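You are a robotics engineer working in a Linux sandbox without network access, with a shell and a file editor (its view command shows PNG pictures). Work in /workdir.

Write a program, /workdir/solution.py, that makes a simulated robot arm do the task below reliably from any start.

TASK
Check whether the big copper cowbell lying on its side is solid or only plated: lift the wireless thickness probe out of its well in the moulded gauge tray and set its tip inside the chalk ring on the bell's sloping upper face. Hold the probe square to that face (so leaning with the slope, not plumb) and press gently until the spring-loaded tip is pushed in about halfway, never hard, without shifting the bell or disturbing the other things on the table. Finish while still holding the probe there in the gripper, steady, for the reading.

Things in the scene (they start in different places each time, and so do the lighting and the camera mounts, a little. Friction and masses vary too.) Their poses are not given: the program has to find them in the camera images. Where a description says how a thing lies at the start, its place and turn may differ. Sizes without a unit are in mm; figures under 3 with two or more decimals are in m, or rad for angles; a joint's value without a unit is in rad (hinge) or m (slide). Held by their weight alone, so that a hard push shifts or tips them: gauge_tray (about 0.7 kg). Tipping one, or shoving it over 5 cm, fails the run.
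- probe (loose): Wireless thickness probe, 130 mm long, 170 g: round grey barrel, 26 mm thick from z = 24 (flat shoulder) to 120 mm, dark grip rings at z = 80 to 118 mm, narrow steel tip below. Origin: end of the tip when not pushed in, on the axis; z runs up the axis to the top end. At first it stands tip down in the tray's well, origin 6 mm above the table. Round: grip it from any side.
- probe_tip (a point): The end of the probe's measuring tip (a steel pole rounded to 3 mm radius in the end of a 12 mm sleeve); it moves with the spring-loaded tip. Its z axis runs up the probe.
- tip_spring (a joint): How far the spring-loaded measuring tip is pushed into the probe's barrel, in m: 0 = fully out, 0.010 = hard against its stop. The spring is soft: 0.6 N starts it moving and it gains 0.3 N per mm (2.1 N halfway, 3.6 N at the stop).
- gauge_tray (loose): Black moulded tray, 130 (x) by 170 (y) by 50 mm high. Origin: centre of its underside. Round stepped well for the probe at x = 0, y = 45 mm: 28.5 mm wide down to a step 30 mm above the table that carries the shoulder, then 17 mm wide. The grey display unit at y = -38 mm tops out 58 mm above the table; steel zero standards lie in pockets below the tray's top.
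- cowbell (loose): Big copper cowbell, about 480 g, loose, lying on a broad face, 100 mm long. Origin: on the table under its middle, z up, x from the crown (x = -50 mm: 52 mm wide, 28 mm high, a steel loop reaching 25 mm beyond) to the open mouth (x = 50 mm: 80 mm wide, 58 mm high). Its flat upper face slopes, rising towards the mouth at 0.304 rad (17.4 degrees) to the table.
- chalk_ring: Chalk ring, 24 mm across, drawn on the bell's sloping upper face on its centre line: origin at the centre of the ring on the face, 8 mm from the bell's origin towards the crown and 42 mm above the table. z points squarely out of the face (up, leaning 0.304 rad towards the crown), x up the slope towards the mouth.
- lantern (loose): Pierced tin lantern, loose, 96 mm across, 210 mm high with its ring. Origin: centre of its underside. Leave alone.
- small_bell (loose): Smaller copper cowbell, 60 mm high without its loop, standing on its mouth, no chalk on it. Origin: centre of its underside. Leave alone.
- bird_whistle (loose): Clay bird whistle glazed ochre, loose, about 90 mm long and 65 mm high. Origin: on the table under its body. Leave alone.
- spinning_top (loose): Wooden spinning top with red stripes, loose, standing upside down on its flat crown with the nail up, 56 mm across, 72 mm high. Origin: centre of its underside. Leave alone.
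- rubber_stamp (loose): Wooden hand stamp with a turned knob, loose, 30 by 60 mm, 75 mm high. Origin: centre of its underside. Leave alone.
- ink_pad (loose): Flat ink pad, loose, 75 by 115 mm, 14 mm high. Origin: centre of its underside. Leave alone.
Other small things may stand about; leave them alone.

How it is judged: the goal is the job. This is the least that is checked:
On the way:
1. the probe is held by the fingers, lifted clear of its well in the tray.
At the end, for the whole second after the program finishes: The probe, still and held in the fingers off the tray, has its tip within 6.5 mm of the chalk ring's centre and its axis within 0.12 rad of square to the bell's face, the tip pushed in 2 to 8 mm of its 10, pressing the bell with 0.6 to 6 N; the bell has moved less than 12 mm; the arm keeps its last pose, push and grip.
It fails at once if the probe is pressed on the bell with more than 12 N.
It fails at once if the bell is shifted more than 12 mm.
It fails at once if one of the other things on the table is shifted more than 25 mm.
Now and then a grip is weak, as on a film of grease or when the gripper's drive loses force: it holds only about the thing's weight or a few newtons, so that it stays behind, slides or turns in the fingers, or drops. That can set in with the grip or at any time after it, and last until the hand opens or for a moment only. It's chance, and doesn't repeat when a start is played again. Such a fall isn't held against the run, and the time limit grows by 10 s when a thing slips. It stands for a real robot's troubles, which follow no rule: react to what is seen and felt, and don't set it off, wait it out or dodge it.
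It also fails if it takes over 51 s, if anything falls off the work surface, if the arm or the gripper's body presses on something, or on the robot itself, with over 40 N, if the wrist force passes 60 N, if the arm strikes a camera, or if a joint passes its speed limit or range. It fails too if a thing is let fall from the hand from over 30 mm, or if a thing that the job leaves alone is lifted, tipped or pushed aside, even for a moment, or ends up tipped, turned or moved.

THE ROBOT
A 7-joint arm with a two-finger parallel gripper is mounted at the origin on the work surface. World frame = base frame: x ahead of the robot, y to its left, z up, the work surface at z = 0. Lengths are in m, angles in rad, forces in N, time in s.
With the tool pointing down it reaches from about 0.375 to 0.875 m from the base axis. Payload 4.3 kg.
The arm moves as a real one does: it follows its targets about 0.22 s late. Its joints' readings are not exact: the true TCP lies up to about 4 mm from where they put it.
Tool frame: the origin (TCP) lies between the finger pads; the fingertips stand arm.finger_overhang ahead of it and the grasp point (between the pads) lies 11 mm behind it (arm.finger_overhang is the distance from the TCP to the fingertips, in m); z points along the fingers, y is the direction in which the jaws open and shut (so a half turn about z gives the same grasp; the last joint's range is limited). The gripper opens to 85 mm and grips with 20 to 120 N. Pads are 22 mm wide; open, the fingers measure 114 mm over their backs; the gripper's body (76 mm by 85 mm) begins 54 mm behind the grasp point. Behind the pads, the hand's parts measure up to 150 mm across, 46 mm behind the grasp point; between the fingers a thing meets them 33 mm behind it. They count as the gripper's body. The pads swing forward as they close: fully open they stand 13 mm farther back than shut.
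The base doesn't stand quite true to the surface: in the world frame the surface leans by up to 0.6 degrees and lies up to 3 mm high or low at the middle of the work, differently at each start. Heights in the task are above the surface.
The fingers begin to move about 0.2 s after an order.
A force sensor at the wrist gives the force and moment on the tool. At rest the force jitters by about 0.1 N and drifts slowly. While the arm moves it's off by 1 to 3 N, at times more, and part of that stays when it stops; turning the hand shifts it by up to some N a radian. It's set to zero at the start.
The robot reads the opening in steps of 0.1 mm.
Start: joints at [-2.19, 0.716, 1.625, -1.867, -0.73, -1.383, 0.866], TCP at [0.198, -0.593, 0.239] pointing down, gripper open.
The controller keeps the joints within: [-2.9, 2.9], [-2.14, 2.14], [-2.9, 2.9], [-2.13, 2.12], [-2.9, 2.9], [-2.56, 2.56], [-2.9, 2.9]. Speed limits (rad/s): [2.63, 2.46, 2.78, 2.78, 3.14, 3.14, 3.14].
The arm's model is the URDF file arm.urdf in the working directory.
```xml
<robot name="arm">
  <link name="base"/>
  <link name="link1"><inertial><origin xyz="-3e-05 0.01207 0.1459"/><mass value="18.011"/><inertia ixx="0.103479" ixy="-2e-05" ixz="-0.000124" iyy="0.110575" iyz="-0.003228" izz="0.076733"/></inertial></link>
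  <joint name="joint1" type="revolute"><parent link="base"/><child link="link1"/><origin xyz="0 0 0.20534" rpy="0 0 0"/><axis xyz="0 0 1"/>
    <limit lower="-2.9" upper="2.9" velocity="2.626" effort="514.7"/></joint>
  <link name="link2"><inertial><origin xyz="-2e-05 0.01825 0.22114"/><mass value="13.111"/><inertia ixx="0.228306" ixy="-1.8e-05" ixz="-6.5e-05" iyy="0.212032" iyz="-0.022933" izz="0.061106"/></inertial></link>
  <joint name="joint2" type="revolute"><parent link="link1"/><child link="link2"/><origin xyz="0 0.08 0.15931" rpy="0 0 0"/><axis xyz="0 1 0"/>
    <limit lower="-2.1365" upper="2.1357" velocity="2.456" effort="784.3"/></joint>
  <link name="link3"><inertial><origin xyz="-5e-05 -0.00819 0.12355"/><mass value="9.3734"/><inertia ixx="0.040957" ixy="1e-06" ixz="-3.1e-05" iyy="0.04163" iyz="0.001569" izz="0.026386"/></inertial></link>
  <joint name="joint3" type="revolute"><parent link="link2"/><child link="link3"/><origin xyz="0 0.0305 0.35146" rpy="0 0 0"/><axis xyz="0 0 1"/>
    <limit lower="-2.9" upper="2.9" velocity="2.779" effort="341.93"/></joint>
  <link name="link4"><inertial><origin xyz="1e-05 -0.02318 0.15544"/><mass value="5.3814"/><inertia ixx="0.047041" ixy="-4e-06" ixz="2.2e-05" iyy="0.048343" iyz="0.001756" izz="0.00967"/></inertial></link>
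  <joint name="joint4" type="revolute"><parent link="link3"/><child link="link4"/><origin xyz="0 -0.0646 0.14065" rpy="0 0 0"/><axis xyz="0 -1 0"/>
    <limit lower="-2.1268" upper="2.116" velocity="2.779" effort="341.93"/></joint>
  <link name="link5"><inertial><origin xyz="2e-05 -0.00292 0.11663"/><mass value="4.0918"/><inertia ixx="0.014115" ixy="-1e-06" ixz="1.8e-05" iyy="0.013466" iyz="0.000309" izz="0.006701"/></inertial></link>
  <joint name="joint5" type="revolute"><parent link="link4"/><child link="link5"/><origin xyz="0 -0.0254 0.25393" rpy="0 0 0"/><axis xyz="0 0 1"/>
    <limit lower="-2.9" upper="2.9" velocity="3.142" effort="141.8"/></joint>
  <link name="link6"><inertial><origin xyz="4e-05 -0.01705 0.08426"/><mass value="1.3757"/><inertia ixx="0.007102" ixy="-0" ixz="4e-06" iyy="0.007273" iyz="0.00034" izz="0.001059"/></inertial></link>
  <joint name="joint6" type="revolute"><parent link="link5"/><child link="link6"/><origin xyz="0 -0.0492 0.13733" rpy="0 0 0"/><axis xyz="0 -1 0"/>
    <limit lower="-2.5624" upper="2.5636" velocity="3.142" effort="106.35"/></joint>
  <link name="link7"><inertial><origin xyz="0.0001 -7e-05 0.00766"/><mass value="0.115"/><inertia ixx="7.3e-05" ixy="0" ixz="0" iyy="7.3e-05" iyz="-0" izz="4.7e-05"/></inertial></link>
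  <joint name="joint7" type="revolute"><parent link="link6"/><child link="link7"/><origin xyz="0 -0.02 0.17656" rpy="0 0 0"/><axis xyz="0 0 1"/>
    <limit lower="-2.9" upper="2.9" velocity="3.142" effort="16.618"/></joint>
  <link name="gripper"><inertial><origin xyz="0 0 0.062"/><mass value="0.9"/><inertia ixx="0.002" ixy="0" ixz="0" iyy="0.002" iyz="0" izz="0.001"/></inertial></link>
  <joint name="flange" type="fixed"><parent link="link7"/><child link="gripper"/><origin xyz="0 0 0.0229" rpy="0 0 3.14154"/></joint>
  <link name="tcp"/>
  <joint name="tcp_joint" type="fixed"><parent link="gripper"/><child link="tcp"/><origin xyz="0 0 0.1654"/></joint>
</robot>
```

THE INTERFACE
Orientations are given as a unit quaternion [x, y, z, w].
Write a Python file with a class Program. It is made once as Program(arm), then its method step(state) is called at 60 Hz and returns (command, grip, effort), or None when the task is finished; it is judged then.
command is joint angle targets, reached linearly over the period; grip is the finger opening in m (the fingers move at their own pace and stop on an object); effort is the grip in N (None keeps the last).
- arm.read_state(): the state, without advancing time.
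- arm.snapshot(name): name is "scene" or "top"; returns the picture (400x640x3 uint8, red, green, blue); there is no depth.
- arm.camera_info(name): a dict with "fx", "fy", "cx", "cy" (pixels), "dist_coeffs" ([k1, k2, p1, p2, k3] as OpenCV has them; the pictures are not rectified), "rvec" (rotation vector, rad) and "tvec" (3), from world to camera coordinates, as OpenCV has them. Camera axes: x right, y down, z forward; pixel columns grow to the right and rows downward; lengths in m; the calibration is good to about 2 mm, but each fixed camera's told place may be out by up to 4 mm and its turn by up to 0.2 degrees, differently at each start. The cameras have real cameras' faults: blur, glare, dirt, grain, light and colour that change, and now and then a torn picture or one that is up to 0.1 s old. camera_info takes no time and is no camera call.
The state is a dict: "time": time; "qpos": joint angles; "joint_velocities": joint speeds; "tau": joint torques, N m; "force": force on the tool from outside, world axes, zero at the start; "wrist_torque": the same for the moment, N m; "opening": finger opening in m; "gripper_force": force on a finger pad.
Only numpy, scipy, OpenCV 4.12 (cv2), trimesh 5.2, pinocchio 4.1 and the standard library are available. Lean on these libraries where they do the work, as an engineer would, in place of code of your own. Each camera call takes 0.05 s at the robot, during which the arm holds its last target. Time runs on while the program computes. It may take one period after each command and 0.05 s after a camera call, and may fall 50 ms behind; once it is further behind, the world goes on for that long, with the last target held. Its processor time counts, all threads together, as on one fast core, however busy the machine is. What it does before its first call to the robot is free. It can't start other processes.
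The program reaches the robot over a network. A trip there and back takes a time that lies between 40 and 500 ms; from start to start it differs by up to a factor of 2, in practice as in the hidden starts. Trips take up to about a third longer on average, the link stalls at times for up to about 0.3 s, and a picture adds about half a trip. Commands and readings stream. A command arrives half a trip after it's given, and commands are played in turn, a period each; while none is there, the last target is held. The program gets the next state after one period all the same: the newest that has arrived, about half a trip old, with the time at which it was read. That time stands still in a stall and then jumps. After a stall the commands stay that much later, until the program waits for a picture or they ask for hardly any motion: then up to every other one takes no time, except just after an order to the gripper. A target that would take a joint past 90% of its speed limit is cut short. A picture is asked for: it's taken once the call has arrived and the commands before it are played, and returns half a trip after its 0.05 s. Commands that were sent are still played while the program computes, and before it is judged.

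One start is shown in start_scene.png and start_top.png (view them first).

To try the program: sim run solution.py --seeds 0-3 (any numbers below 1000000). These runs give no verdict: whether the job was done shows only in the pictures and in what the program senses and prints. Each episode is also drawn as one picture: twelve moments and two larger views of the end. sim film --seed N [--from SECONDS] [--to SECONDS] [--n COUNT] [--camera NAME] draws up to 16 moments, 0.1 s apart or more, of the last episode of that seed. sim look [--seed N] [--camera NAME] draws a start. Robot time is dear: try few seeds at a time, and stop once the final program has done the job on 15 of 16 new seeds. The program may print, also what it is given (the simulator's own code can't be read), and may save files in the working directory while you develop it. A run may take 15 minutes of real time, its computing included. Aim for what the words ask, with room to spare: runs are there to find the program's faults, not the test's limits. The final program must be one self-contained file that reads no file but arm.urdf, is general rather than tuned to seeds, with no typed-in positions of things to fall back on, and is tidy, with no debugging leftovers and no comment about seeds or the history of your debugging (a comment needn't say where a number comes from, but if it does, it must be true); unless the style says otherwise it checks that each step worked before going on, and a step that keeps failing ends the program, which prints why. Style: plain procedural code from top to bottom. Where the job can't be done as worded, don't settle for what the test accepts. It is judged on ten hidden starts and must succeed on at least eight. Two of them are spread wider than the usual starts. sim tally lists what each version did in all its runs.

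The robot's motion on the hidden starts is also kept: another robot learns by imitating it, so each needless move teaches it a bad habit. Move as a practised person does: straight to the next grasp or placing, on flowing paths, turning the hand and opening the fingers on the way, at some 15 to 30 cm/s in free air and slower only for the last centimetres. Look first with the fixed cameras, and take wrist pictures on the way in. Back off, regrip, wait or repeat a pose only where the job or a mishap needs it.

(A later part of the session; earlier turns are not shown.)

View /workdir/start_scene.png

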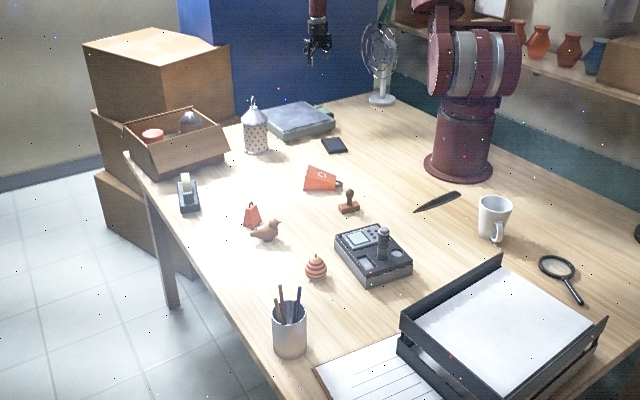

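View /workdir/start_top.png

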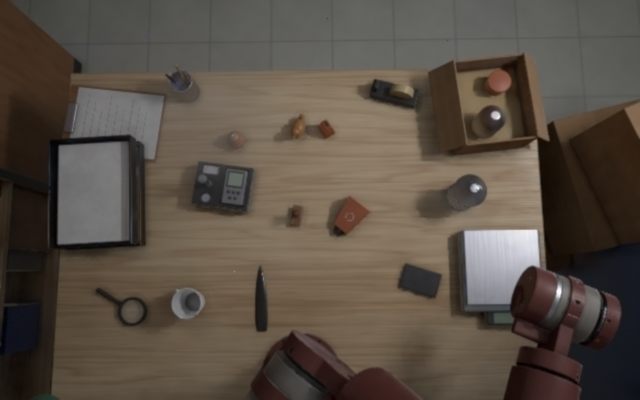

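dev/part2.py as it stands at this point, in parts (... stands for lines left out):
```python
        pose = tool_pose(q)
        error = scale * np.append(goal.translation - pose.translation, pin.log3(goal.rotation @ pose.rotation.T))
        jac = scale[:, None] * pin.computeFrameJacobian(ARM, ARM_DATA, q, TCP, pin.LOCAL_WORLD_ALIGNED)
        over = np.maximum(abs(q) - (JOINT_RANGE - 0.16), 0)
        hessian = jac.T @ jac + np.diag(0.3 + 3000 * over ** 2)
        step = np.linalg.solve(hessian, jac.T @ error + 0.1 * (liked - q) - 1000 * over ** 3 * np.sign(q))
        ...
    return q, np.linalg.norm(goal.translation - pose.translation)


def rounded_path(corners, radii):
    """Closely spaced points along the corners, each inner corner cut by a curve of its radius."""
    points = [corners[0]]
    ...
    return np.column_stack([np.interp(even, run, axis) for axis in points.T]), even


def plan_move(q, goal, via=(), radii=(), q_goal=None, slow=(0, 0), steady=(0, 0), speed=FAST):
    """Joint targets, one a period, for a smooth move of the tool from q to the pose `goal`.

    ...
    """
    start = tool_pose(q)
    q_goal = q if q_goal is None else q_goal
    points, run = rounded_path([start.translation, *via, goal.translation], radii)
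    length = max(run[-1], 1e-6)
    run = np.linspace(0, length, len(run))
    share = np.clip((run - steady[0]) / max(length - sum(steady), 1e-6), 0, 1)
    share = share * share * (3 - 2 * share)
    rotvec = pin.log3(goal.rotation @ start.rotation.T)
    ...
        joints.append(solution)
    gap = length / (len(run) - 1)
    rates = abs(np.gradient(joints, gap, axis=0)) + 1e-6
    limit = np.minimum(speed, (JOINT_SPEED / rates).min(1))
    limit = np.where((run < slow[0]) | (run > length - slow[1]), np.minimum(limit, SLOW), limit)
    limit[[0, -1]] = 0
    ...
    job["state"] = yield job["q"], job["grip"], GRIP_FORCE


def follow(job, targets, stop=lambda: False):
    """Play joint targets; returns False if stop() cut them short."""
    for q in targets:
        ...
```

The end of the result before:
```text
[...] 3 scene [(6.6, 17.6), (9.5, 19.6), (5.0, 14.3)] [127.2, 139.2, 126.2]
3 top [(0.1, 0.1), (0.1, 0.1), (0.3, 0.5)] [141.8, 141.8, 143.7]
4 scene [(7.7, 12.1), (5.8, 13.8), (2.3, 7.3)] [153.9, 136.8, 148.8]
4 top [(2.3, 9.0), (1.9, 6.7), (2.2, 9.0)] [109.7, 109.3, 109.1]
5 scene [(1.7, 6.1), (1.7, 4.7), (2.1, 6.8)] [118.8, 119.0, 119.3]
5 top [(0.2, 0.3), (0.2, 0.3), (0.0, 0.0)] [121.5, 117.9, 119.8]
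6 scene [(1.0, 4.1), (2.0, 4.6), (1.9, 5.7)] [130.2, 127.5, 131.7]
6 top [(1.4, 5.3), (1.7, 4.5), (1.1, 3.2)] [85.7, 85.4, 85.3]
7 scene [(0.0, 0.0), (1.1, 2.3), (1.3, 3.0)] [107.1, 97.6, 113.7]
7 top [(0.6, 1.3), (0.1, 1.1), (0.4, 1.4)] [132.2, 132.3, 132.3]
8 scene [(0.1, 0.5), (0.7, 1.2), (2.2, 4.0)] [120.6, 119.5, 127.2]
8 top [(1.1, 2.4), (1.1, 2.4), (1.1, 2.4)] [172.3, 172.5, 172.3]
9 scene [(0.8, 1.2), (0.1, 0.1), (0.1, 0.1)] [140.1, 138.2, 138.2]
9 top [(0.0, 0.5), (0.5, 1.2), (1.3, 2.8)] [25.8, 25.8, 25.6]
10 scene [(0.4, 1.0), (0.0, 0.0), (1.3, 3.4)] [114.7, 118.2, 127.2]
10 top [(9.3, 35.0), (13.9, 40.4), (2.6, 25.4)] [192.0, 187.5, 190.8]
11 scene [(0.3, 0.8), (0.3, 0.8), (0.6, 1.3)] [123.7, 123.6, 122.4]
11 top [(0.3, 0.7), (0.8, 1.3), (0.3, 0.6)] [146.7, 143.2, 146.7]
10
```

View /workdir/pics/a.png

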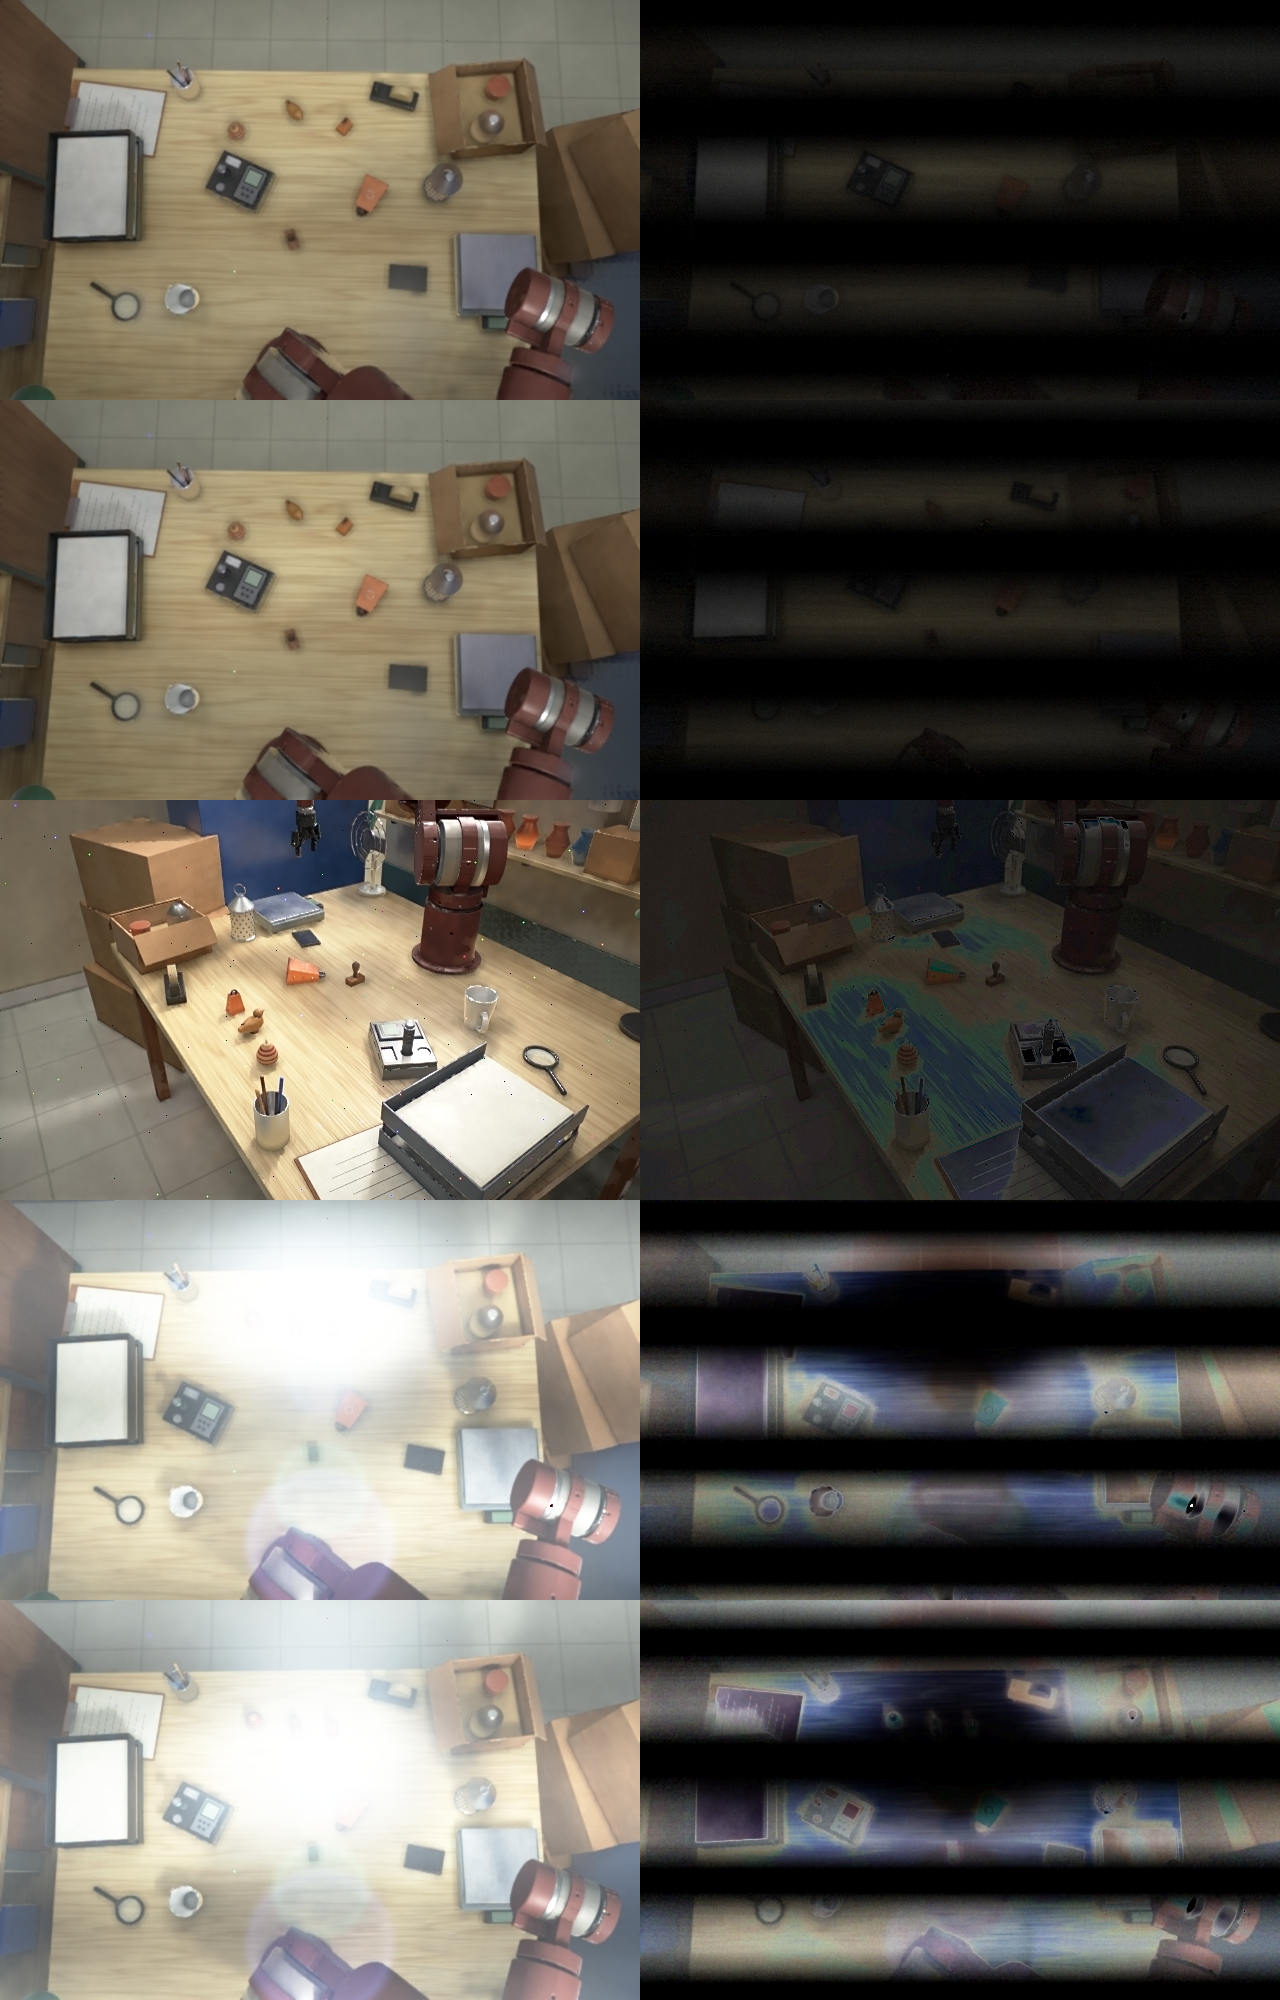

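```bash
cd /workdir/dev; python - <<'E'
s=open('part1.py').read()
def rep(a,b):
    global s
    assert s.count(a)==1,a
    s=s.replace(a,b)
rep('''PAD_BACK = 11 * MM ''','''LYING = pin.SE3(pin.exp3(np.array([0, np.pi / 2, 0])), MM * np.array([-70, 0, 13]))   # a fallen probe
SHOULDER = 24 * MM
SPRING_START, SPRING_RATE, SPRING_HALF = 0.6, 300.0, 2.1   # N, N/m, N

PAD_BACK = 11 * MM ''')
rep('''GRIP_FORCE = 60.0
OPEN = 60 * MM
''','''GRIP_FORCE = 50.0
OPEN = 56 * MM
EMPTY = 18 * MM               # fingers closer than this hold nothing
''')
rep('''CELL, PLAN_ORIGIN, PLAN_SIZE, PLAN_Z = 5 * MM, np.array([0.16, -0.64]), (160, 256), 46 * MM
''','''CELL, PLAN_ORIGIN, PLAN_SIZE = 5 * MM, np.array([0.16, -0.64]), (160, 256)   # plan view of the table
PLAN_MIDDLE = PLAN_ORIGIN + CELL * np.array(PLAN_SIZE) / 2
''')
rep('''TRAY = block(''','''EMPTY_TRAY = block(''')
rep('''    ("barrel", disc(0, 45, 26, 50, 86)), ("rings", disc(0, 45, 26, 86, 126)), ("cap", disc(0, 45, 22.5, 126, 136))]]
''','''    ("well", disc(0, 45, 28.5, 50))]]
TRAY = EMPTY_TRAY[:-1] + [("barrel", disc(0, 45, 26, 50, 86), False), ("rings", disc(0, 45, 26, 86, 126), False),
                          ("cap", disc(0, 45, 22.5, 126, 136), False)]
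''')
rep('''

# ---------------------------------------------------------------- cameras and''','''

def probe_model(top=120, pushed=0):
    """The probe from its tip up to `top` mm, with the tip pushed in by `pushed` mm."""
    return [("sleeve", disc(0, 0, 12, 2.5 + pushed, 24), False), ("barrel", disc(0, 0, 26, 24, top), False)]


FALLEN = placed(probe_model() + [("rings", disc(0, 0, 26, 80, 120), False),
                                 ("cap", disc(0, 0, 22.5, 120, 130), False)], LYING)
FALLEN_OUTLINES = [box(4, 0, 106, 26, 13) + [3 * MM, 0, 0], box(-57, 0, 22, 12, 13)]
ANCHORS = {"tray": 50 * MM * UP, "bell": RING.translation, "fallen": 13 * MM * UP}   # best-seen points


# ---------------------------------------------------------------- cameras and''')
rep('''p, steps, margin=4):''','''p, steps, backdrop=None, window=None):''')
rep('''lighting does not matter.  Returns p, its covariance, and the share of the picture explained.
    """
    p, steps = np.array(p, float), np.array(steps)
''','''lighting does not matter.  `backdrop` is an earlier picture without the thing; `window` is a smaller
    model that limits the pixels used.  Returns p, its covariance, the share of the picture explained,
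    and how much redder the thing is than its surroundings.
    """
    p, steps, margin = np.array(p, float), np.array(steps), 4
''')
rep('''        mask = paint(np.split(start - low, cuts), slots, shape)[-1] < 0.5 if min(shape) > 2 * margin else None
        if mask is None or mask.sum() < 30:
            return {"p": p, "cov": np.eye(len(p)), "quality": 0.0}
''','''        outline = [project(cam, corners) - low for _, corners, _ in placed(window or shown, pose_of(p))]
        mask = paint(outline, [0] * len(outline), shape)[0] > 0.5 if min(shape) > 2 * margin else None
        if mask is None or mask.sum() < 30:
            return {"p": p, "cov": np.eye(len(p)), "quality": 0.0, "redness": 0.0}
''')
rep('''        sectors = np.maximum(0, 1 - abs((bearing - np.arange(16, dtype=np.float32)[:, None] + 8) % 16 - 8))
''','''        ground = np.maximum(0, 1 - abs((bearing - np.arange(16, dtype=np.float32)[:, None] + 8) % 16 - 8))
        if backdrop is not None:
            earlier = backdrop[rows + low[1], cols + low[0]]
            ground = np.vstack([ground[::2] + (ground[1::2] + np.roll(ground[1::2], 1, 0)) / 2,
                                (earlier - earlier.mean(0)).T / 64])
''')
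rep('sectors * cover[-1]','ground * cover[-1]')
rep('''    smooth = np.vstack([sectors, ramps]).T
''','''    smooth = np.vstack([ground, ramps]).T
    red = np.log((seen[:, 0] + 8) / (seen[:, 1] + 8))
''')
rep('''len(rows))}
''','''len(rows)),
            "redness": np.median(red[mask[rows, cols]]) - np.median(red[~mask[rows, cols]])}
''')
rep('def edge_spectrum(cam, picture):','def edge_spectrum(cam, picture, height):')
rep('np.full(PLAN_SIZE, PLAN_Z)','np.full(PLAN_SIZE, height)')
rep('def search_table(cams, spectra, outlines, count):','def search_table(cams, pictures, outlines, height, count):')
rep('''    yaws = np.arange(36)''','''    spectra = {name: edge_spectrum(cams[name], picture, height) for name, picture in pictures.items()}
    yaws = np.arange(36)''')
rep('''    middle = np.append(PLAN_ORIGIN + CELL * np.array(PLAN_SIZE) / 2, PLAN_Z)
''','')
rep('ray = middle - ','ray = np.append(PLAN_MIDDLE, height) - ')
rep('points - PLAN_Z * UP','points - height * UP')
s+='''

def sight(cams, pictures, model, guess, backdrops=None):
    """Fits of a thing on the table, for those cameras that show it near the guess."""
    fits = {name: fit_model(cams[name], picture, model, on_table, guess, [0.3 * MM, 0.3 * MM, 0.005],
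                            backdrops and backdrops[name]) for name, picture in pictures.items()}
    return {name: fit for name, fit in fits.items() if fit["quality"] > 0.45
            and np.linalg.norm(fit["p"][:2] - guess[:2]) < 30 * MM and abs(fit["p"][2] - guess[2]) < 0.3}


def mean_place(fits):
    return np.mean([fit["p"] for fit in fits.values()], axis=0)


def find_tray_and_bell(cams, pictures):
    """Sightings {thing: {camera: fit}} of the tray and the bell, or None."""
    places = search_table(cams, pictures, outlines_of(TRAY, ("plate", "unit", "screen", "bar", "coin")), 50 * MM, 2)
    tray = next(filter(None, (sight(cams, pictures, TRAY, place) for place in places)), None)
    if not tray:
        return None
    for place in search_table(cams, pictures, outlines_of(BELL, ("face",)), 44 * MM, 10):
        if np.linalg.norm((place - mean_place(tray))[:2]) > 0.11:
            bell = sight(cams, pictures, BELL, place)
            if any(fit["redness"] > 0.1 for fit in bell.values()):
                return {"tray": tray, "bell": bell}
    return None


def find_fallen_probe(cams, pictures, backdrops):
    """Fits of the probe lying on the table, found by what has changed since the backdrops; {} if none."""
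    changes = {name: 128 * (pictures[name] + 8) / (backdrops[name] + 8) for name in pictures}
    options = [sight(cams, pictures, FALLEN, place + [0, 0, flip], backdrops)
               for place in search_table(cams, changes, FALLEN_OUTLINES, 13 * MM, 3) for flip in (0, np.pi)]
    return max(options, key=lambda fits: sum(fit["quality"] for fit in fits.values()))


def probe_is_in_well(cam, picture, tray_fit):
    """Whether the tray stands where it stood, with the probe in it."""
    full, empty = (sight({cam["name"]: cam}, {cam["name"]: picture}, model, tray_fit["p"]).get(cam["name"])
                   for model in (TRAY, EMPTY_TRAY))
    return bool(full and np.linalg.norm((full["p"] - tray_fit["p"])[:2]) < 8 * MM
                and (not empty or full["quality"] > empty["quality"] + 0.01))


def probe_in_picture(cam, probe):
    """Pixel of the probe's shoulder and the angle of its axis in the picture."""
    shoulder, above = project(cam, probe.translation + np.outer([SHOULDER, 3 * SHOULDER], probe.rotation[:, 2]))
    return np.append(shoulder, np.arctan2(above[0] - shoulder[0], shoulder[1] - above[1]))


def see_held_probe(cam, picture, backdrop, expected, pushed=0):
    """The pose, as this camera sees it, of the probe's part below the fingers; None if it is not there."""
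    axis = expected.rotation[:, 2]
    ray = unit(expected.translation - cam["pos"])
    across = unit(np.cross(axis, ray))

    def pose_of(p):
        tilt = turn(p[2] * ray)
        pivot = expected.translation + GRIP_HEIGHT * axis + p[0] * across
        return pin.SE3(tilt @ expected.rotation, pivot + (p[1] - GRIP_HEIGHT) * tilt @ axis)

    # Coarse: the slide and tilt at which the probe's outline best fits what has changed in the picture.
    half = 40
    low = np.round(project(cam, expected.translation + SHOULDER * axis)).astype(int) - half
    now, before = (cv2.warpAffine(image, np.float32([[1, 0, -low[0]], [0, 1, -low[1]]]), (2 * half, 2 * half),
                                  borderMode=cv2.BORDER_REPLICATE) for image in (picture, backdrop))
    change = np.log((now + 8) / (before + 8))
    stub = probe_model(58, pushed)
    best, guess = -1, None
    for tilt in np.arange(-0.36, 0.37, 0.04):
        for slide in MM * np.arange(-42, 7, 4):
            pose = pose_of([0, slide, tilt])
            outline = [project(cam, corners) - low for _, corners, _ in placed(probe_model(95, pushed), pose)]
            cover = paint(outline, [0, 0], change.shape[:2])[0]
            up = project(cam, pose.translation + 0.06 * pose.rotation[:, 2]) - low
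            template = (cover - cv2.blur(cover, (9, 9))) * (np.arange(2 * half)[:, None] > up[1])
            score = np.linalg.norm(template.ravel() @ change.reshape(-1, 3)) / (np.linalg.norm(template) + 1e-6)
            if score > best:
                best, guess = score, [0, slide, tilt]
    fits = [fit_model(cam, picture, probe_model(120, pushed), pose_of, p, [0.3 * MM, 0.3 * MM, 0.005], backdrop, stub)
            for p in ([0, 0, 0], guess)]
    fit = fits[1] if fits[1]["quality"] > fits[0]["quality"] + 0.03 else fits[0]
    return pose_of(fit["p"]) if fit["quality"] > 0.5 else None


# ---------------------------------------------------------------- putting the sightings together
def in_hand(tool, probe, shift=np.zeros(5)):
    """The probe's pose in the tool frame once the jaws have centred it, plus a shift in the fingers.

    The shift is: across the pads, along the jaws, along the probe, turn about the jaws, lean between them.
    """
    seen = tool.actInv(probe)
    axis, tip = unit(seen.rotation[:, 2] * [1, 0, 1]), seen.translation * [1, 0, 1]
    jaws = np.array([0.0, 1.0, 0.0])
    across = np.cross(jaws, axis)
    reach = (-PAD_BACK * UP - tip) @ axis
    pivot = tip + reach * axis + shift[0] * across + shift[1] * jaws
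    rotation = turn(shift[3] * jaws + shift[4] * across) @ np.column_stack([across, jaws, axis])
    return pin.SE3(rotation, pivot + (shift[2] - reach) * rotation[:, 2])


def estimate(cams, sightings, hold=None, slipped=False):
    """Least-squares poses of the ring and the probe, allowing for the errors of cameras, table and arm.

    `hold` gives the tool's pose when it gripped ("gripped"), its pose now ("tool") and the held probe's
    place in the scene picture ("seen").  The poses returned are those at which the arm's readings
    would put them; "misfit" is the sum of squared errors in standard deviations.
    """
    spreads = {name: [2 * MM] * 3 + [0.0015] * 3 for name in cams}
    spreads["table"] = [1.8 * MM, 0.0045, 0.0045]
    spreads.update({thing: [0.1, 0.1, 1.0] for thing in sightings})
    if hold:
        spreads["arm"] = [1.4 * MM] * 3 + [0.8 * MM] * 6
        spreads["shift"] = ([2 * MM, 0.5 * MM, 15 * MM, 0.15, 0.008] if slipped
                            else [0.8 * MM, 0.5 * MM, 0.7 * MM, 0.015, 0.008])
    spread = np.concatenate(list(spreads.values()))
    cuts = np.cumsum([len(s) for s in spreads.values()])[:-1]
    places = {thing: mean_place(fits) for thing, fits in sightings.items()}
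    marks = [(thing, name, np.append(project(cams[name], on_table(fit["p"]) * ANCHORS[thing]), fit["p"][2]),
              np.array([0.15, 0.15, 0.008]) + np.sqrt(np.diag(fit["cov"])) * [3000, 3000, 10])
             for thing, fits in sightings.items() for name, fit in fits.items()]
    middle = np.append(PLAN_MIDDLE, 0)

    def unpack(x):
        value = dict(zip(spreads, np.split(x * spread, cuts)))
        true_cams = {name: {**cam, "pos": cam["pos"] + value[name][:3], "R": turn(value[name][3:]) @ cam["R"]}
                     for name, cam in cams.items()}
        lean = turn([*value["table"][1:], 0])
        table = pin.SE3(lean, middle - lean @ middle + value["table"][0] * UP)
        poses = {thing: table * on_table(place + value[thing]) for thing, place in places.items()}
        probe = poses["fallen"] * LYING if "fallen" in poses else poses["tray"] * WELL
        arm_error = np.zeros(3)
        if hold:
            always, then, now = value["arm"].reshape(3, 3)
            arm_error = always + now
            held = in_hand(shifted(hold["gripped"], always + then), probe, value["shift"])
            probe = shifted(hold["tool"], arm_error) * held
        return value, true_cams, poses, probe, arm_error

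    def errors(x):
        value, true_cams, poses, probe, _ = unpack(x)
        terms = [(np.append(project(true_cams[name], poses[thing] * ANCHORS[thing]),
                            places[thing][2] + value[thing][2]) - mark) / noise for thing, name, mark, noise in marks]
        if hold and hold["seen"] is not None:
            terms.append((probe_in_picture(true_cams["scene"], probe) - hold["seen"]) / [0.2, 0.35, 0.012])
        return np.concatenate([x, *terms])

    solution = least_squares(errors, np.zeros(len(spread)), xtol=1e-3, ftol=1e-3)
    value, true_cams, poses, probe, arm_error = unpack(solution.x)
    scene = {**true_cams["scene"], "pos": true_cams["scene"]["pos"] - arm_error}
    return {"ring": shifted(poses["bell"] * RING, -arm_error), "probe": shifted(probe, -arm_error),
            "scene": scene, "misfit": 2 * solution.cost, "value": value}
'''
open('part1.py','w').write(s)

s=open('part2.py').read()
rep('''        over = np.maximum(abs(q) - (JOINT_RANGE - 0.16), 0)''','''        over = np.maximum(abs(q) - np.maximum(JOINT_RANGE - 0.16, abs(liked)), 0)''')
i=s.index('def rounded_path'); j=s.index('def plan_move')
s=s[:i]+'''def posture_for(goal, neighbour):
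    """Joints for a tool pose: elbow up, but drawn towards a neighbouring posture; None if out of reach."""
    wrist = goal.translation - 0.2 * goal.rotation[:, 2]
    plain = np.array([np.arctan2(wrist[1], wrist[0]), 0.55, 0, -1.9, 0, -0.6, 0])
    upright = tool_pose(plain).rotation
    twist = (swing(upright[:, 2], goal.rotation[:, 2]) @ upright).T @ goal.rotation
    plain[6] = np.clip(np.arctan2(twist[1, 0], twist[0, 0]), -2.7, 2.7)
    liked = np.clip(0.65 * plain + 0.35 * neighbour, 0.16 - JOINT_RANGE, JOINT_RANGE - 0.16)
    q, miss = solve_ik(goal, plain, liked)
    return q if miss < 0.3 * MM and (JOINT_RANGE - abs(q)).min() > 0.06 else None


def rounded_path(corners, radii):
    """Evenly spaced points along the corners, each inner corner cut by a curve of its radius; and the length."""
    points = [corners[0]]
    s = np.linspace(0, 1, 24)[:, None]
    for corner, onward, radius in zip(corners[1:], corners[2:], radii):
        back, ahead = points[-1] - corner, onward - corner
        before = corner + back * min(1, radius / (np.linalg.norm(back) + 1e-9))
        after = corner + ahead * min(1 if onward is corners[-1] else 0.6, radius / (np.linalg.norm(ahead) + 1e-9))
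        points.extend((1 - s) ** 2 * before + 2 * s * (1 - s) * corner + s ** 2 * after)
    points = np.array(points + [corners[-1]])
    run = np.append(0, np.cumsum(np.linalg.norm(np.diff(points, axis=0), axis=1)))
    even = np.linspace(0, run[-1], max(int(run[-1] / (5 * MM)), 12))
    return np.column_stack([np.interp(even, run, axis) for axis in points.T]), max(run[-1], 1e-6)


def round_the_base(a, b):
    """A corner and its radius, as lists, that keep the way from a to b off the base; empty if none is needed."""
    way = (b - a)[:2]
    nearest = a + (b - a) * np.clip(-a[:2] @ way / (way @ way + 1e-9), 0, 1)
    clear = min(0.5, np.linalg.norm(a[:2]), np.linalg.norm(b[:2]))
    if np.linalg.norm(nearest[:2]) > clear - 0.04:
        return [], []
    return [np.append(clear * unit(nearest[:2]), nearest[2])], [0.25]


'''+s[j:]
rep('''    points, run = rounded_path([start.translation, *via, goal.translation], radii)
    length = max(run[-1], 1e-6)
    run = np.linspace(0, length, len(run))
''','''    points, length = rounded_path([start.translation, *via, goal.translation], radii)
    run = np.linspace(0, length, len(points))
''')
rep(', speed=FAST):','):'); rep('np.minimum(speed,','np.minimum(FAST,')
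i=s.index('def follow')
s=s[:i]+'''def follow(job, targets, trouble=lambda: False):
    """Play joint targets.  On trouble, brake along the path and return False."""
    for i, q in enumerate(targets):
        job["q"] = q
        yield from tick(job)
        if trouble():
            for place in i + np.cumsum(np.linspace(1, 0, 14)):
                job["q"] = np.array([np.interp(place, np.arange(len(targets)), joint) for joint in targets.T])
                yield from tick(job)
            return False
    return True


def settle(job):
    """Wait until the arm has caught up with its target and stands nearly still."""
    goal = tool_pose(job["q"]).translation
    for _ in range(120):
        q, rates = job["state"]["qpos"], job["state"]["joint_velocities"]
        speed = np.linalg.norm(pin.computeFrameJacobian(ARM, ARM_DATA, q, TCP)[:3] @ rates)
        if speed < 4 * MM and np.linalg.norm(tool_pose(q).translation - goal) < 3 * MM:
            return
        yield from tick(job)
    raise Failed("the arm does not come to rest at its target")


# ---------------------------------------------------------------- planning the job's moves
def touching_pose(tool, probe, ring, spin=0.0):
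    """Where the tool, holding the probe as it does, puts the tip on the ring's centre, square to the face."""
    normal = ring.rotation[:, 2]
    rotation = turn(spin * normal) @ swing(probe.rotation[:, 2], normal)
    return pin.SE3(rotation @ tool.rotation, ring.translation + rotation @ (tool.translation - probe.translation))


def grasp_pose(point, jaws, lean):
    """Tool pose with the grasp point at `point`, pointing down but for a lean about the level jaw direction."""
    ahead = turn(lean * jaws) @ -UP
    return pin.SE3(np.column_stack([np.cross(jaws, ahead), jaws, ahead]), point + PAD_BACK * ahead)


def grasp_options(probe, ring, eye):
    """Ways to take the probe: (tool pose, spins about the probe on the way to the bell, drawback)."""
    axis = probe.rotation[:, 2]
    if axis[2] > 0.5:
        # Jaws at 45 degrees to the scene camera's view let it see a shift across the pads and along the jaws.
        # The leaning grasps are for a bell too near the base.
        view = unit((ring.translation - eye) * [1, 1, 0])
        point = probe.translation + GRIP_HEIGHT * axis
        return [(grasp_pose(point, flip * turn(side * np.pi / 4 * UP) @ view, lean), [0.0], drawback)
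                for side, lean, drawback in ((-1, 0, 0), (1, 0.3, 3), (1, -0.3, 3)) for flip in (1, -1)]
    options = []
    for lean in (0.7, 0.45, 0.2):
        # A lying probe: the hand leans over its top end, and the pads' corners stay just off the table.
        height = 19 * MM * np.cos(lean) + 11 * MM * np.sin(lean) + 4.5 * MM
        point = probe.translation + 92 * MM * axis + (height - 13 * MM) * UP
        jaws = unit(np.cross(UP, axis))
        options += [(grasp_pose(point, flip * jaws, flip * lean), np.arange(8) * np.pi / 4, 3 * (0.7 - lean))
                    for flip in (1, -1)]
    return options


def plan_reach(q, grasp, q_grasp):
    """From q over the things on the table and straight down onto the probe."""
    here, there = tool_pose(q).translation, grasp.translation
    height = min(0.25, max(here[2], there[2] + 0.05 + 0.4 * np.linalg.norm((there - here)[:2])))
    above = np.append(there[:2], height)
    via, radii = round_the_base(here, above)
    return plan_move(q, grasp, via + [above], radii + [min(0.11, height - there[2] - 0.04)], q_grasp,
                     slow=(0, 0.02), steady=(0, 0.05))


def plan_carry(q, hover, normal, q_hover):
    """Straight up clear of the tray, across, and down along the face's normal to the hover pose."""
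    lead_in = hover.translation + 0.047 * normal
    above = np.append(tool_pose(q).translation[:2], lead_in[2])
    via, radii = round_the_base(above, lead_in)
    return plan_move(q, hover, [above, *via, lead_in], [0.055, *radii, 0.047], q_hover,
                     slow=(0.015, 0.005), steady=(0.055, 0.025))


def plan_withdraw(q, q_clear):
    """Up and back to the posture in which both cameras see the table."""
    clear = tool_pose(q_clear)
    above = np.append(tool_pose(q).translation[:2], 0.27)
    via, radii = round_the_base(above, clear.translation)
    return plan_move(q, clear, [above, *via], [0.07, *radii], q_clear, steady=(0.03, 0))


def plan_fetch(q, probe, ring, eye):
    """Joint targets for the reach and for the carry, by the grasp that takes the least motion."""
    normal = ring.rotation[:, 2]
    ranked = []
    for grasp, spins, drawback in grasp_options(probe, ring, eye):
        q_rough = posture_for(grasp, q)
        for spin in spins if q_rough is not None else ():
            touch = touching_pose(grasp, grasp * in_hand(grasp, probe), ring, spin)
            slant = np.arccos(-touch.rotation[2, 2])
            q_touch = posture_for(shifted(touch, -0.01 * normal), q_rough) if slant < 1.1 else None
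            if q_touch is not None:
                effort = np.linalg.norm(q_rough - q) + np.linalg.norm(q_touch - q_rough)
                ranked.append((drawback + effort + 3 * slant, grasp, shifted(touch, HOVER * normal), q_touch))
    for _, grasp, hover, q_touch in sorted(ranked, key=lambda option: option[0])[:6]:
        q_hover = solve_ik(hover, q_touch, q_touch)[0]
        q_grasp = posture_for(grasp, 0.75 * q_hover + 0.25 * q)
        if q_grasp is None:
            continue
        try:
            reach = plan_reach(q, grasp, q_grasp)
            return reach, plan_carry(reach[-1], hover, normal, q_hover)
        except Failed:
            continue
    raise Failed("no grasp lets the arm reach both the probe and the ring")
'''
open('part2.py','w').write(s)
E
cat > part3.py <<'E'


# ---------------------------------------------------------------- the steps of the job
def holding(job):
    return job["state"]["opening"] > EMPTY


def survey(job):
    """Find the tray and the bell; the pictures are kept as backdrops."""
    for _ in range(4):
        pictures = {name: photograph(job["arm"], cam) for name, cam in job["cams"].items()}
        sightings = find_tray_and_bell(job["cams"], pictures)
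        if sightings:
            found = estimate(job["cams"], sightings)
            if found["misfit"] < 35:
                job.update(backdrops=pictures, sightings=sightings, found=found)
                return
    raise Failed("the cameras do not agree on a tray and a bell")


def take_probe(job, reach):
    """Reach down and grip; returns whether the probe is firmly between the fingers."""
    job["grip"] = OPEN
    if not (yield from follow(job, reach, lambda: np.linalg.norm(job["state"]["force"]) > 18 and job["state"]["opening"] > 40 * MM)):
        print("the fingers met something on the way to the probe")
        return False
    for _ in range(3):
        job["grip"] = 0.0
        firm = 0
        for _ in range(100):
            yield from tick(job)
            firm = firm + 1 if job["state"]["gripper_force"] > GRIP_FORCE / 2 else 0
            if firm > 3 or not holding(job):
                job["gripped"] = tool_pose(job["state"]["qpos"])
                return EMPTY < job["state"]["opening"] < 30 * MM
        print("the grip is weak: gripping again")
        job["grip"] = 40 * MM
        for _ in range(90):
            yield from tick(job)
            if job["state"]["opening"] > 34 * MM:
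                break
    raise Failed("the gripper does not grip")


def look_at_probe(job):
    """Estimate the held probe's pose and the ring's from a scene picture; None if the probe is gone."""
    cam = job["cams"]["scene"]
    yield from settle(job)
    for _ in range(2):
        picture = photograph(job["arm"], cam)
        job["state"] = job["arm"].read_state()
        if not holding(job):
            return None
        hold = {"gripped": job["gripped"], "tool": tool_pose(job["state"]["qpos"]), "seen": None}
        seen = see_held_probe(job["found"]["scene"], picture, job["backdrops"]["scene"], hold["tool"] * job["held"])
        if seen is not None:
            hold["seen"] = probe_in_picture(job["found"]["scene"], seen)
            break
    if hold["seen"] is None:
        if job["state"]["gripper_force"] < GRIP_FORCE / 2:
            return None
        print("the held probe does not show in the picture: going by the grasp and by feel")
    found = estimate(job["cams"], job["sightings"], hold)
    if found["misfit"] > job["found"]["misfit"] + 9:
        slid = estimate(job["cams"], job["sightings"], hold, slipped=True)
        if slid["misfit"] < found["misfit"] - 7:
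            print("the probe has moved in the fingers")
            found = slid
    job["held"] = hold["tool"].actInv(found["probe"])
    return found


def press(job, touch, normal):
    """Come down along the normal, onto the pose `touch`, until the spring is half in; returns success.

    Each reading of place and force tells where the spring would be half in.  The target closes in on that
    place, so the delay of the link cannot cause an overshoot.
    """
    start = tool_pose(job["q"])
    height = top = (start.translation - touch.translation) @ normal
    aside = start.translation - touch.translation - top * normal
    twist = pin.log3(start.rotation @ touch.rotation.T)
    posture, readings, free, rate, left, steady = job["q"], [], [], 0.0, 1.0, 0
    for _ in range(9 * 60):
        state = job["state"]
        if not readings or state["time"] > readings[-1][0]:
            gap = (tool_pose(state["qpos"]).translation - touch.translation) @ normal
            readings.append((state["time"], gap, state["force"] @ normal))
            times, gaps, forces = np.array(readings[-8:]).T
            speed = abs(gaps[-1] - gaps[0]) / max(times[-1] - times[0], DT)
            push = forces.mean() - np.median(free or forces)
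            felt = push - 25 * max(speed - 6 * MM, 0)      # the sensor errs more the faster the arm moves
            if felt < SPRING_START - 0.1 and speed < 12 * MM:
                free.append(forces[0])
            goal = gaps.mean() + (max(felt, SPRING_START) - SPRING_HALF) / SPRING_RATE
            if felt < SPRING_START + 0.3:
                goal = min(goal, 2 * MM)
            steady = steady + 1 if abs(push - SPRING_HALF) < 0.3 and speed < 1.5 * MM and abs(rate) < MM else 0
        if steady >= 8:
            return True
        if gap < -15 * MM or not holding(job):
            return False
        wanted = np.sign(goal - height) * min(4 * max(abs(goal - height) - 0.3 * MM, 0), 0.045)
        rate += 0.2 * (wanted - rate)
        height += rate * DT
        left = min(left, np.clip((height - 10 * MM) / max(top - 10 * MM, MM), 0, 1))
        blend = left * left * (3 - 2 * left)
        pose = pin.SE3(turn(blend * twist) @ touch.rotation, touch.translation + height * normal + blend * aside)
        job["q"] = solve_ik(pose, job["q"], posture, 3)[0]
        yield from tick(job)
    return False


def probe_stayed_put(job, cam):
    """Whether the pressed probe shows where the hand should be holding it."""
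    for _ in range(2):
        picture = photograph(job["arm"], cam)
        job["state"] = job["arm"].read_state()
        expected = tool_pose(job["state"]["qpos"]) * job["held"]
        seen = see_held_probe(cam, picture, job["backdrops"]["scene"], expected, pushed=5)
        if seen is None:
            return holding(job)
        axis = expected.rotation[:, 2]
        if np.linalg.norm(np.cross(seen.translation - expected.translation, axis)) < 3 * MM \
                and np.linalg.norm(np.cross(seen.rotation[:, 2], axis)) < 0.06:
            return holding(job)
    return False


def measure_bell(job):
    """From the hover pose, aim and press.  Returns True when done, False if the probe has been lost."""
    for _ in range(6):
        found = yield from look_at_probe(job)
        if found is None:
            return False
        normal, tool = found["ring"].rotation[:, 2], tool_pose(job["q"])
        touch = touching_pose(tool, tool * job["held"], found["ring"])
        hover = shifted(touch, HOVER * normal)
        if np.linalg.norm(hover.translation - tool.translation) < 12 * MM:
            if (yield from press(job, touch, normal)) and probe_stayed_put(job, found["scene"]):
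                return True
            if not holding(job):
                return False
            print("the probe is not seated as it should be: backing off to aim again")
        yield from follow(job, plan_move(job["q"], hover))
    raise Failed("the probe does not stay put in the fingers")


def find_probe_again(job, q_clear):
    """After a loss: is the probe still in its well?  If not, clear the cameras' view and look for it."""
    cams, sightings = job["cams"], job["sightings"]
    job["grip"] = OPEN
    yield from settle(job)
    if "fallen" not in sightings and "scene" in sightings["tray"] and tool_pose(job["q"]).translation[2] > 0.14 \
            and probe_is_in_well(cams["scene"], photograph(job["arm"], cams["scene"]), sightings["tray"]["scene"]):
        return
    yield from follow(job, plan_withdraw(job["q"], q_clear))
    yield from settle(job)
    last = None
    for _ in range(6):
        pictures = {name: photograph(job["arm"], cam) for name, cam in cams.items()}
        for thing, model in (("tray", EMPTY_TRAY), ("bell", BELL)):
            sightings[thing] = sight(cams, pictures, model, mean_place(sightings[thing])) or sightings[thing]
        sightings.pop("fallen", None)
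        if all(probe_is_in_well(cams[name], pictures[name], fit) for name, fit in sightings["tray"].items()):
            job["found"] = estimate(cams, sightings)
            return
        fallen = find_fallen_probe(cams, pictures, job["backdrops"])
        if fallen and last and np.linalg.norm((mean_place(fallen) - mean_place(last))[:2]) < 2 * MM:
            sightings["fallen"] = fallen
            job["found"] = estimate(cams, sightings)
            if job["found"]["misfit"] < 45:
                return
        last = fallen
    raise Failed("the probe is neither in its well nor lying still on the table")


def do_job(arm):
    state = arm.read_state()
    q_start = np.array(state["qpos"])
    job = {"arm": arm, "state": state, "q": q_start, "grip": state["opening"],
           "cams": {name: make_camera(arm, name) for name in ("top", "scene")}}
    survey(job)
    for _ in range(3):
        probe, ring = job["found"]["probe"], job["found"]["ring"]
        reach, carry = plan_fetch(job["q"], probe, ring, job["cams"]["scene"]["pos"])
        if (yield from take_probe(job, reach)):
            job["held"] = in_hand(job["gripped"], probe)
            if (yield from follow(job, carry, lambda: not holding(job))) and (yield from measure_bell(job)):
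                print("done: the probe is held on the ring, its tip half in")
                return
        print("the probe is not in the hand: looking for it")
        yield from find_probe_again(job, q_start)
    raise Failed("the probe keeps getting away")


class Program:
    def __init__(self, arm):
        self.job = do_job(arm)
        self.started = False

    def step(self, state):
        try:
            command = self.job.send(state if self.started else None)
        except StopIteration:
            return None
        except Failed as reason:
            print("stopped:", reason)
            return None
        self.started = True
        return command
E
cat > t5.py <<'E'
from common import *; import time,os
os.chdir('/workdir'); exec(''.join(open('dev/part%d.py'%i).read() for i in(1,2,3)))
np.set_printoptions(precision=2,suppress=True,linewidth=200)
class A:
    def __init__(s,d): s.d=d
    def camera_info(s,n): return s.d['info'][n]
for d in load():
    cams={k:make_camera(A(d),k) for k in('top','scene')}
    img={k:d['img'][k][1].astype(np.float32) for k in cams}
    t=time.time();S=find_tray_and_bell(cams,img);t1=time.time();f=estimate(cams,S);t2=time.time()
    r,c=plan_fetch(d['state']['qpos'],f['probe'],f['ring'],cams['scene']['pos']);t3=time.time()
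    print([round(float(x['redness']),2) for x in S['bell'].values()],round(f['misfit'],1),f['value']['table']*1e3,(f['ring'].translation-(on_table(S['bell']['top']['p'])*RING).translation)*1e3,np.array([t1-t,t2-t1,t3-t2]),len(r),len(c),r[-1],c[-1])
    print('   well',[np.array([sight(cams,{k:img[k]},m,S['tray'][k]['p']).get(k,{'quality':0})['quality'] for m in(TRAY,EMPTY_TRAY)])*100 for k in cams])
for L in load('v1'):
    cams={k:make_camera(A(L),k) for k in('top','scene')}; P=[p.astype(np.float32) for _,_,p in L['pics']];m=dict(L['marks'])
    S=find_tray_and_bell(cams,dict(top=P[0],scene=P[1]));f=estimate(cams,S)
    print('empty',np.array([sight(cams,{'scene':P[2]},m_,S['tray']['scene']['p']).get('scene',{'quality':0})['quality'] for m_ in(TRAY,EMPTY_TRAY)])*100)
    g=tool_pose(L['st'][m['lift']]['qpos']);T=tool_pose(L['st'][m['settled']+10]['qpos'])
    for p in P[2:4]:
        e=T*in_hand(g,f['probe']);t=time.time();s=see_held_probe(f['scene'],p,P[1],e);t=time.time()-t
        h=dict(gripped=g,tool=T,seen=probe_in_picture(f['scene'],s));f2=estimate(cams,S,h)
        print(h['seen']-probe_in_picture(f['scene'],e),round(f['misfit'],1),round(f2['misfit'],1),f2['value']['shift']*1e3,'tip in ring',f2['ring'].actInv(f2['probe']).translation*1e3,f['ring'].actInv(e).translation*1e3,round(t,2))
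    e=tool_pose(L['st'][-1]['qpos'])*T.actInv(f2['probe']);s=see_held_probe(f2['scene'],P[-1],P[1],e,5)
    print('  end',probe_in_picture(f2['scene'],s)-probe_in_picture(f2['scene'],e),e.actInv(s).translation*1e3,f2['ring'].actInv(e).translation*1e3)
E
OMP_NUM_THREADS=1 python t5.py
```

```text
[0.26, 0.46] 7.2 [-0.66  4.13 -0.23] [-2.69  3.65 -1.39] [0.46 0.03 0.16] 257 142 [ 0.34  0.68  0.1  -1.68 -0.09 -0.79  1.79] [ 0.17  0.5  -0.35 -2.02  0.04 -0.38  1.16]
   well [array([93.79, 90.54], dtype=float32), array([83.96, 81.36], dtype=float32)]
[0.23, 0.3] 6.7 [-0.72  3.44 -0.11] [ 3.75 -3.47  0.21] [0.42 0.02 0.16] 173 177 [-0.41  0.62  0.11 -1.81 -0.1  -0.72  1.31] [ 0.96  0.54 -0.28 -1.95 -0.19 -0.48  2.45]
   well [array([94.06, 89.1 ], dtype=float32), array([85.26, 87.79], dtype=float32)]
[0.24, 0.45] 2.4 [-0.82  1.8  -0.  ] [ 0.56  1.58 -0.5 ] [0.41 0.02 0.13] 197 136 [-0.12  0.6   0.03 -1.86 -0.03 -0.68  1.46] [ 1.15  0.59 -0.55 -2.    0.03 -0.5   2.2 ]
   well [array([93.21, 85.57], dtype=float32), array([93.16, 87.6 ], dtype=float32)]
[0.24, 0.41] 9.0 [ 1.68  2.23 -0.11] [-4.98 -0.21  1.32] [0.42 0.02 0.16] 257 147 [ 0.27  0.69  0.17 -1.65 -0.15 -0.82  1.8 ] [-0.54  0.39  0.22 -2.    0.21 -0.53  0.78]
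   well [array([78.25, 70.7 ], dtype=float32), array([84.49, 79.6 ], dtype=float32)]
[0.22, 0.28] 6.6 [-0.14 -2.97  0.29] [1.73 0.71 0.53] [0.38 0.02 0.18] 265 161 [ 0.35  0.72  0.12 -1.59 -0.11 -0.83  1.82] [-0.09  0.45 -0.22 -2.02  0.12 -0.38  0.92]
   well [array([95.88, 90.51], dtype=float32), array([83.31, 80.17], dtype=float32)]
[-0.08, 0.39] 4.6 [ 0.31  4.93 -1.26] [-0.05 -1.87  1.55] [0.39 0.02 0.13] 165 179 [-0.39  0.54  0.   -2.   -0.   -0.6   1.13] [ 0.92  0.65 -0.27 -1.73 -0.21 -0.72  2.38]
   well [array([92.85, 88.76], dtype=float32), array([82.2 , 78.78], dtype=float32)]
[0.21, 0.27] 3.0 [-0.38 -2.32  0.3 ] [ 2.67 -0.29  0.07] [0.39 0.02 0.19] 286 177 [ 0.4   0.81  0.23 -1.38 -0.21 -0.97  1.95] [-0.29  0.42  0.05 -2.01 -0.03 -0.41  1.05]
   well [array([93.51, 83.43], dtype=float32), array([81.07, 77.02], dtype=float32)]
[0.19, 0.14] 4.0 [ 0.51  5.5  -0.32] [-3.28 -1.13  1.89] [0.41 0.02 0.15] 208 127 [-0.04  0.57  0.07 -1.91 -0.06 -0.66  1.6 ] [ 0.66  0.44 -0.14 -2.01  0.09 -0.39  1.99]
   well [array([93.96, 88.76], dtype=float32), array([92.5 , 88.67], dtype=float32)]
[0.22, 0.39] 5.2 [-0.51  3.17  0.51] [-3.18  3.46  0.06] [0.39 0.02 0.14] 191 150 [-0.37  0.74  0.18 -1.55 -0.16 -0.87  1.31] [ 0.28  0.41  0.06 -2.01  0.12 -0.44  1.68]
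   well [array([94.62, 89.54], dtype=float32), array([89.39, 84.22], dtype=float32)]
[0.27, 0.42] 2.7 [-0.75 -4.02  0.81] [1.4  1.36 0.13] [0.39 0.02 0.17] 267 164 [ 0.3   0.74  0.19 -1.54 -0.17 -0.87  1.84] [-0.39  0.41  0.08 -2.01  0.02 -0.42  0.95]
   well [array([93.62, 84.93], dtype=float32), array([68.27, 48.8 ], dtype=float32)]
[0.01, 0.24] 6.5 [-1.25 -3.51 -0.67] [ 3.9   0.52 -0.76] [0.44 0.02 0.2 ] 287 172 [ 0.71  0.72 -0.03 -1.62  0.02 -0.8   2.01] [ 0.39  0.56 -0.67 -2.04  0.61 -0.42  0.65]
   well [array([93.11, 82.12], dtype=float32), array([63.73,  0.  ])]
[0.24, 0.41] 3.1 [-0.45  0.46 -0.08] [ 0.66  1.07 -0.57] [0.35 0.01 0.18] 245 158 [ 0.2   0.63  0.17 -1.77 -0.15 -0.75  1.73] [-0.9   0.43  0.4  -1.93  0.17 -0.66  0.62]
   well [array([91.07, 85.08], dtype=float32), array([89.29, 85.18], dtype=float32)]
empty [82.71 93.87]
[-1.21 -1.37  0.02] 6.7 10.5 [-0.45 -0.03  0.23 14.64 -0.88] tip in ring [-0.85 -3.03 34.91] [-2.87  0.4  33.54] 0.19
[-1.14 -1.33  0.01] 6.7 10.3 [-0.45 -0.03  0.24 12.33 -0.53] tip in ring [-0.99 -2.82 34.89] [-2.87  0.4  33.54] 0.21
  end [-0.31 -0.02 -0.  ] [-0.58 -0.31 -0.27] [-1.3  -2.7  -7.28]
empty [83.09 86.24]
[ 2.23 -0.43 -0.03] 9.5 17.8 [  0.33   0.14   0.04 -23.14   7.08] tip in ring [-0.84  3.82 35.54] [ 4.12 -0.86 33.36] 0.17
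[ 2.28 -0.58 -0.03] 9.5 17.9 [  0.31   0.14   0.08 -22.35   7.01] tip in ring [-1.12  3.72 35.84] [ 4.12 -0.86 33.36] 0.17
  end [ 0.15 -0.09 -0.02] [0.53 0.57 0.37] [-0.59  3.08 -4.24]
empty [90.95 93.77]
[-0.85  0.37  0.  ] 2.4 3.2 [-0.07 -0.05 -0.11  2.67 -1.12] tip in ring [ 1.44  0.1  32.43] [-0.82 -0.7  33.31] 0.17
[-0.82  0.39  0.  ] 2.4 3.2 [-0.05 -0.05 -0.12  3.28 -1.25] tip in ring [ 1.38  0.09 32.42] [-0.82 -0.7  33.31] 0.18
  end [ 0.13 -0.47  0.01] [-0.33 -0.17  1.48] [ 1.65  0.53 -5.2 ]
empty [82.44 84.36]
[ 1.19 -0.07 -0.04] 7.5 12.6 [  0.09   0.05   0.06 -22.44   5.87] tip in ring [-1.93  1.26 35.48] [ 2.01  1.21 34.31] 0.16
[ 1.15 -0.1  -0.04] 7.5 11.8 [  0.09   0.05   0.06 -20.31   5.37] tip in ring [-1.74  1.11 35.46] [ 2.01  1.21 34.31] 0.15
  end [-0.1  -0.06 -0.02] [-0.04 -0.02  0.1 ] [-1.17  0.96 -5.7 ]
```

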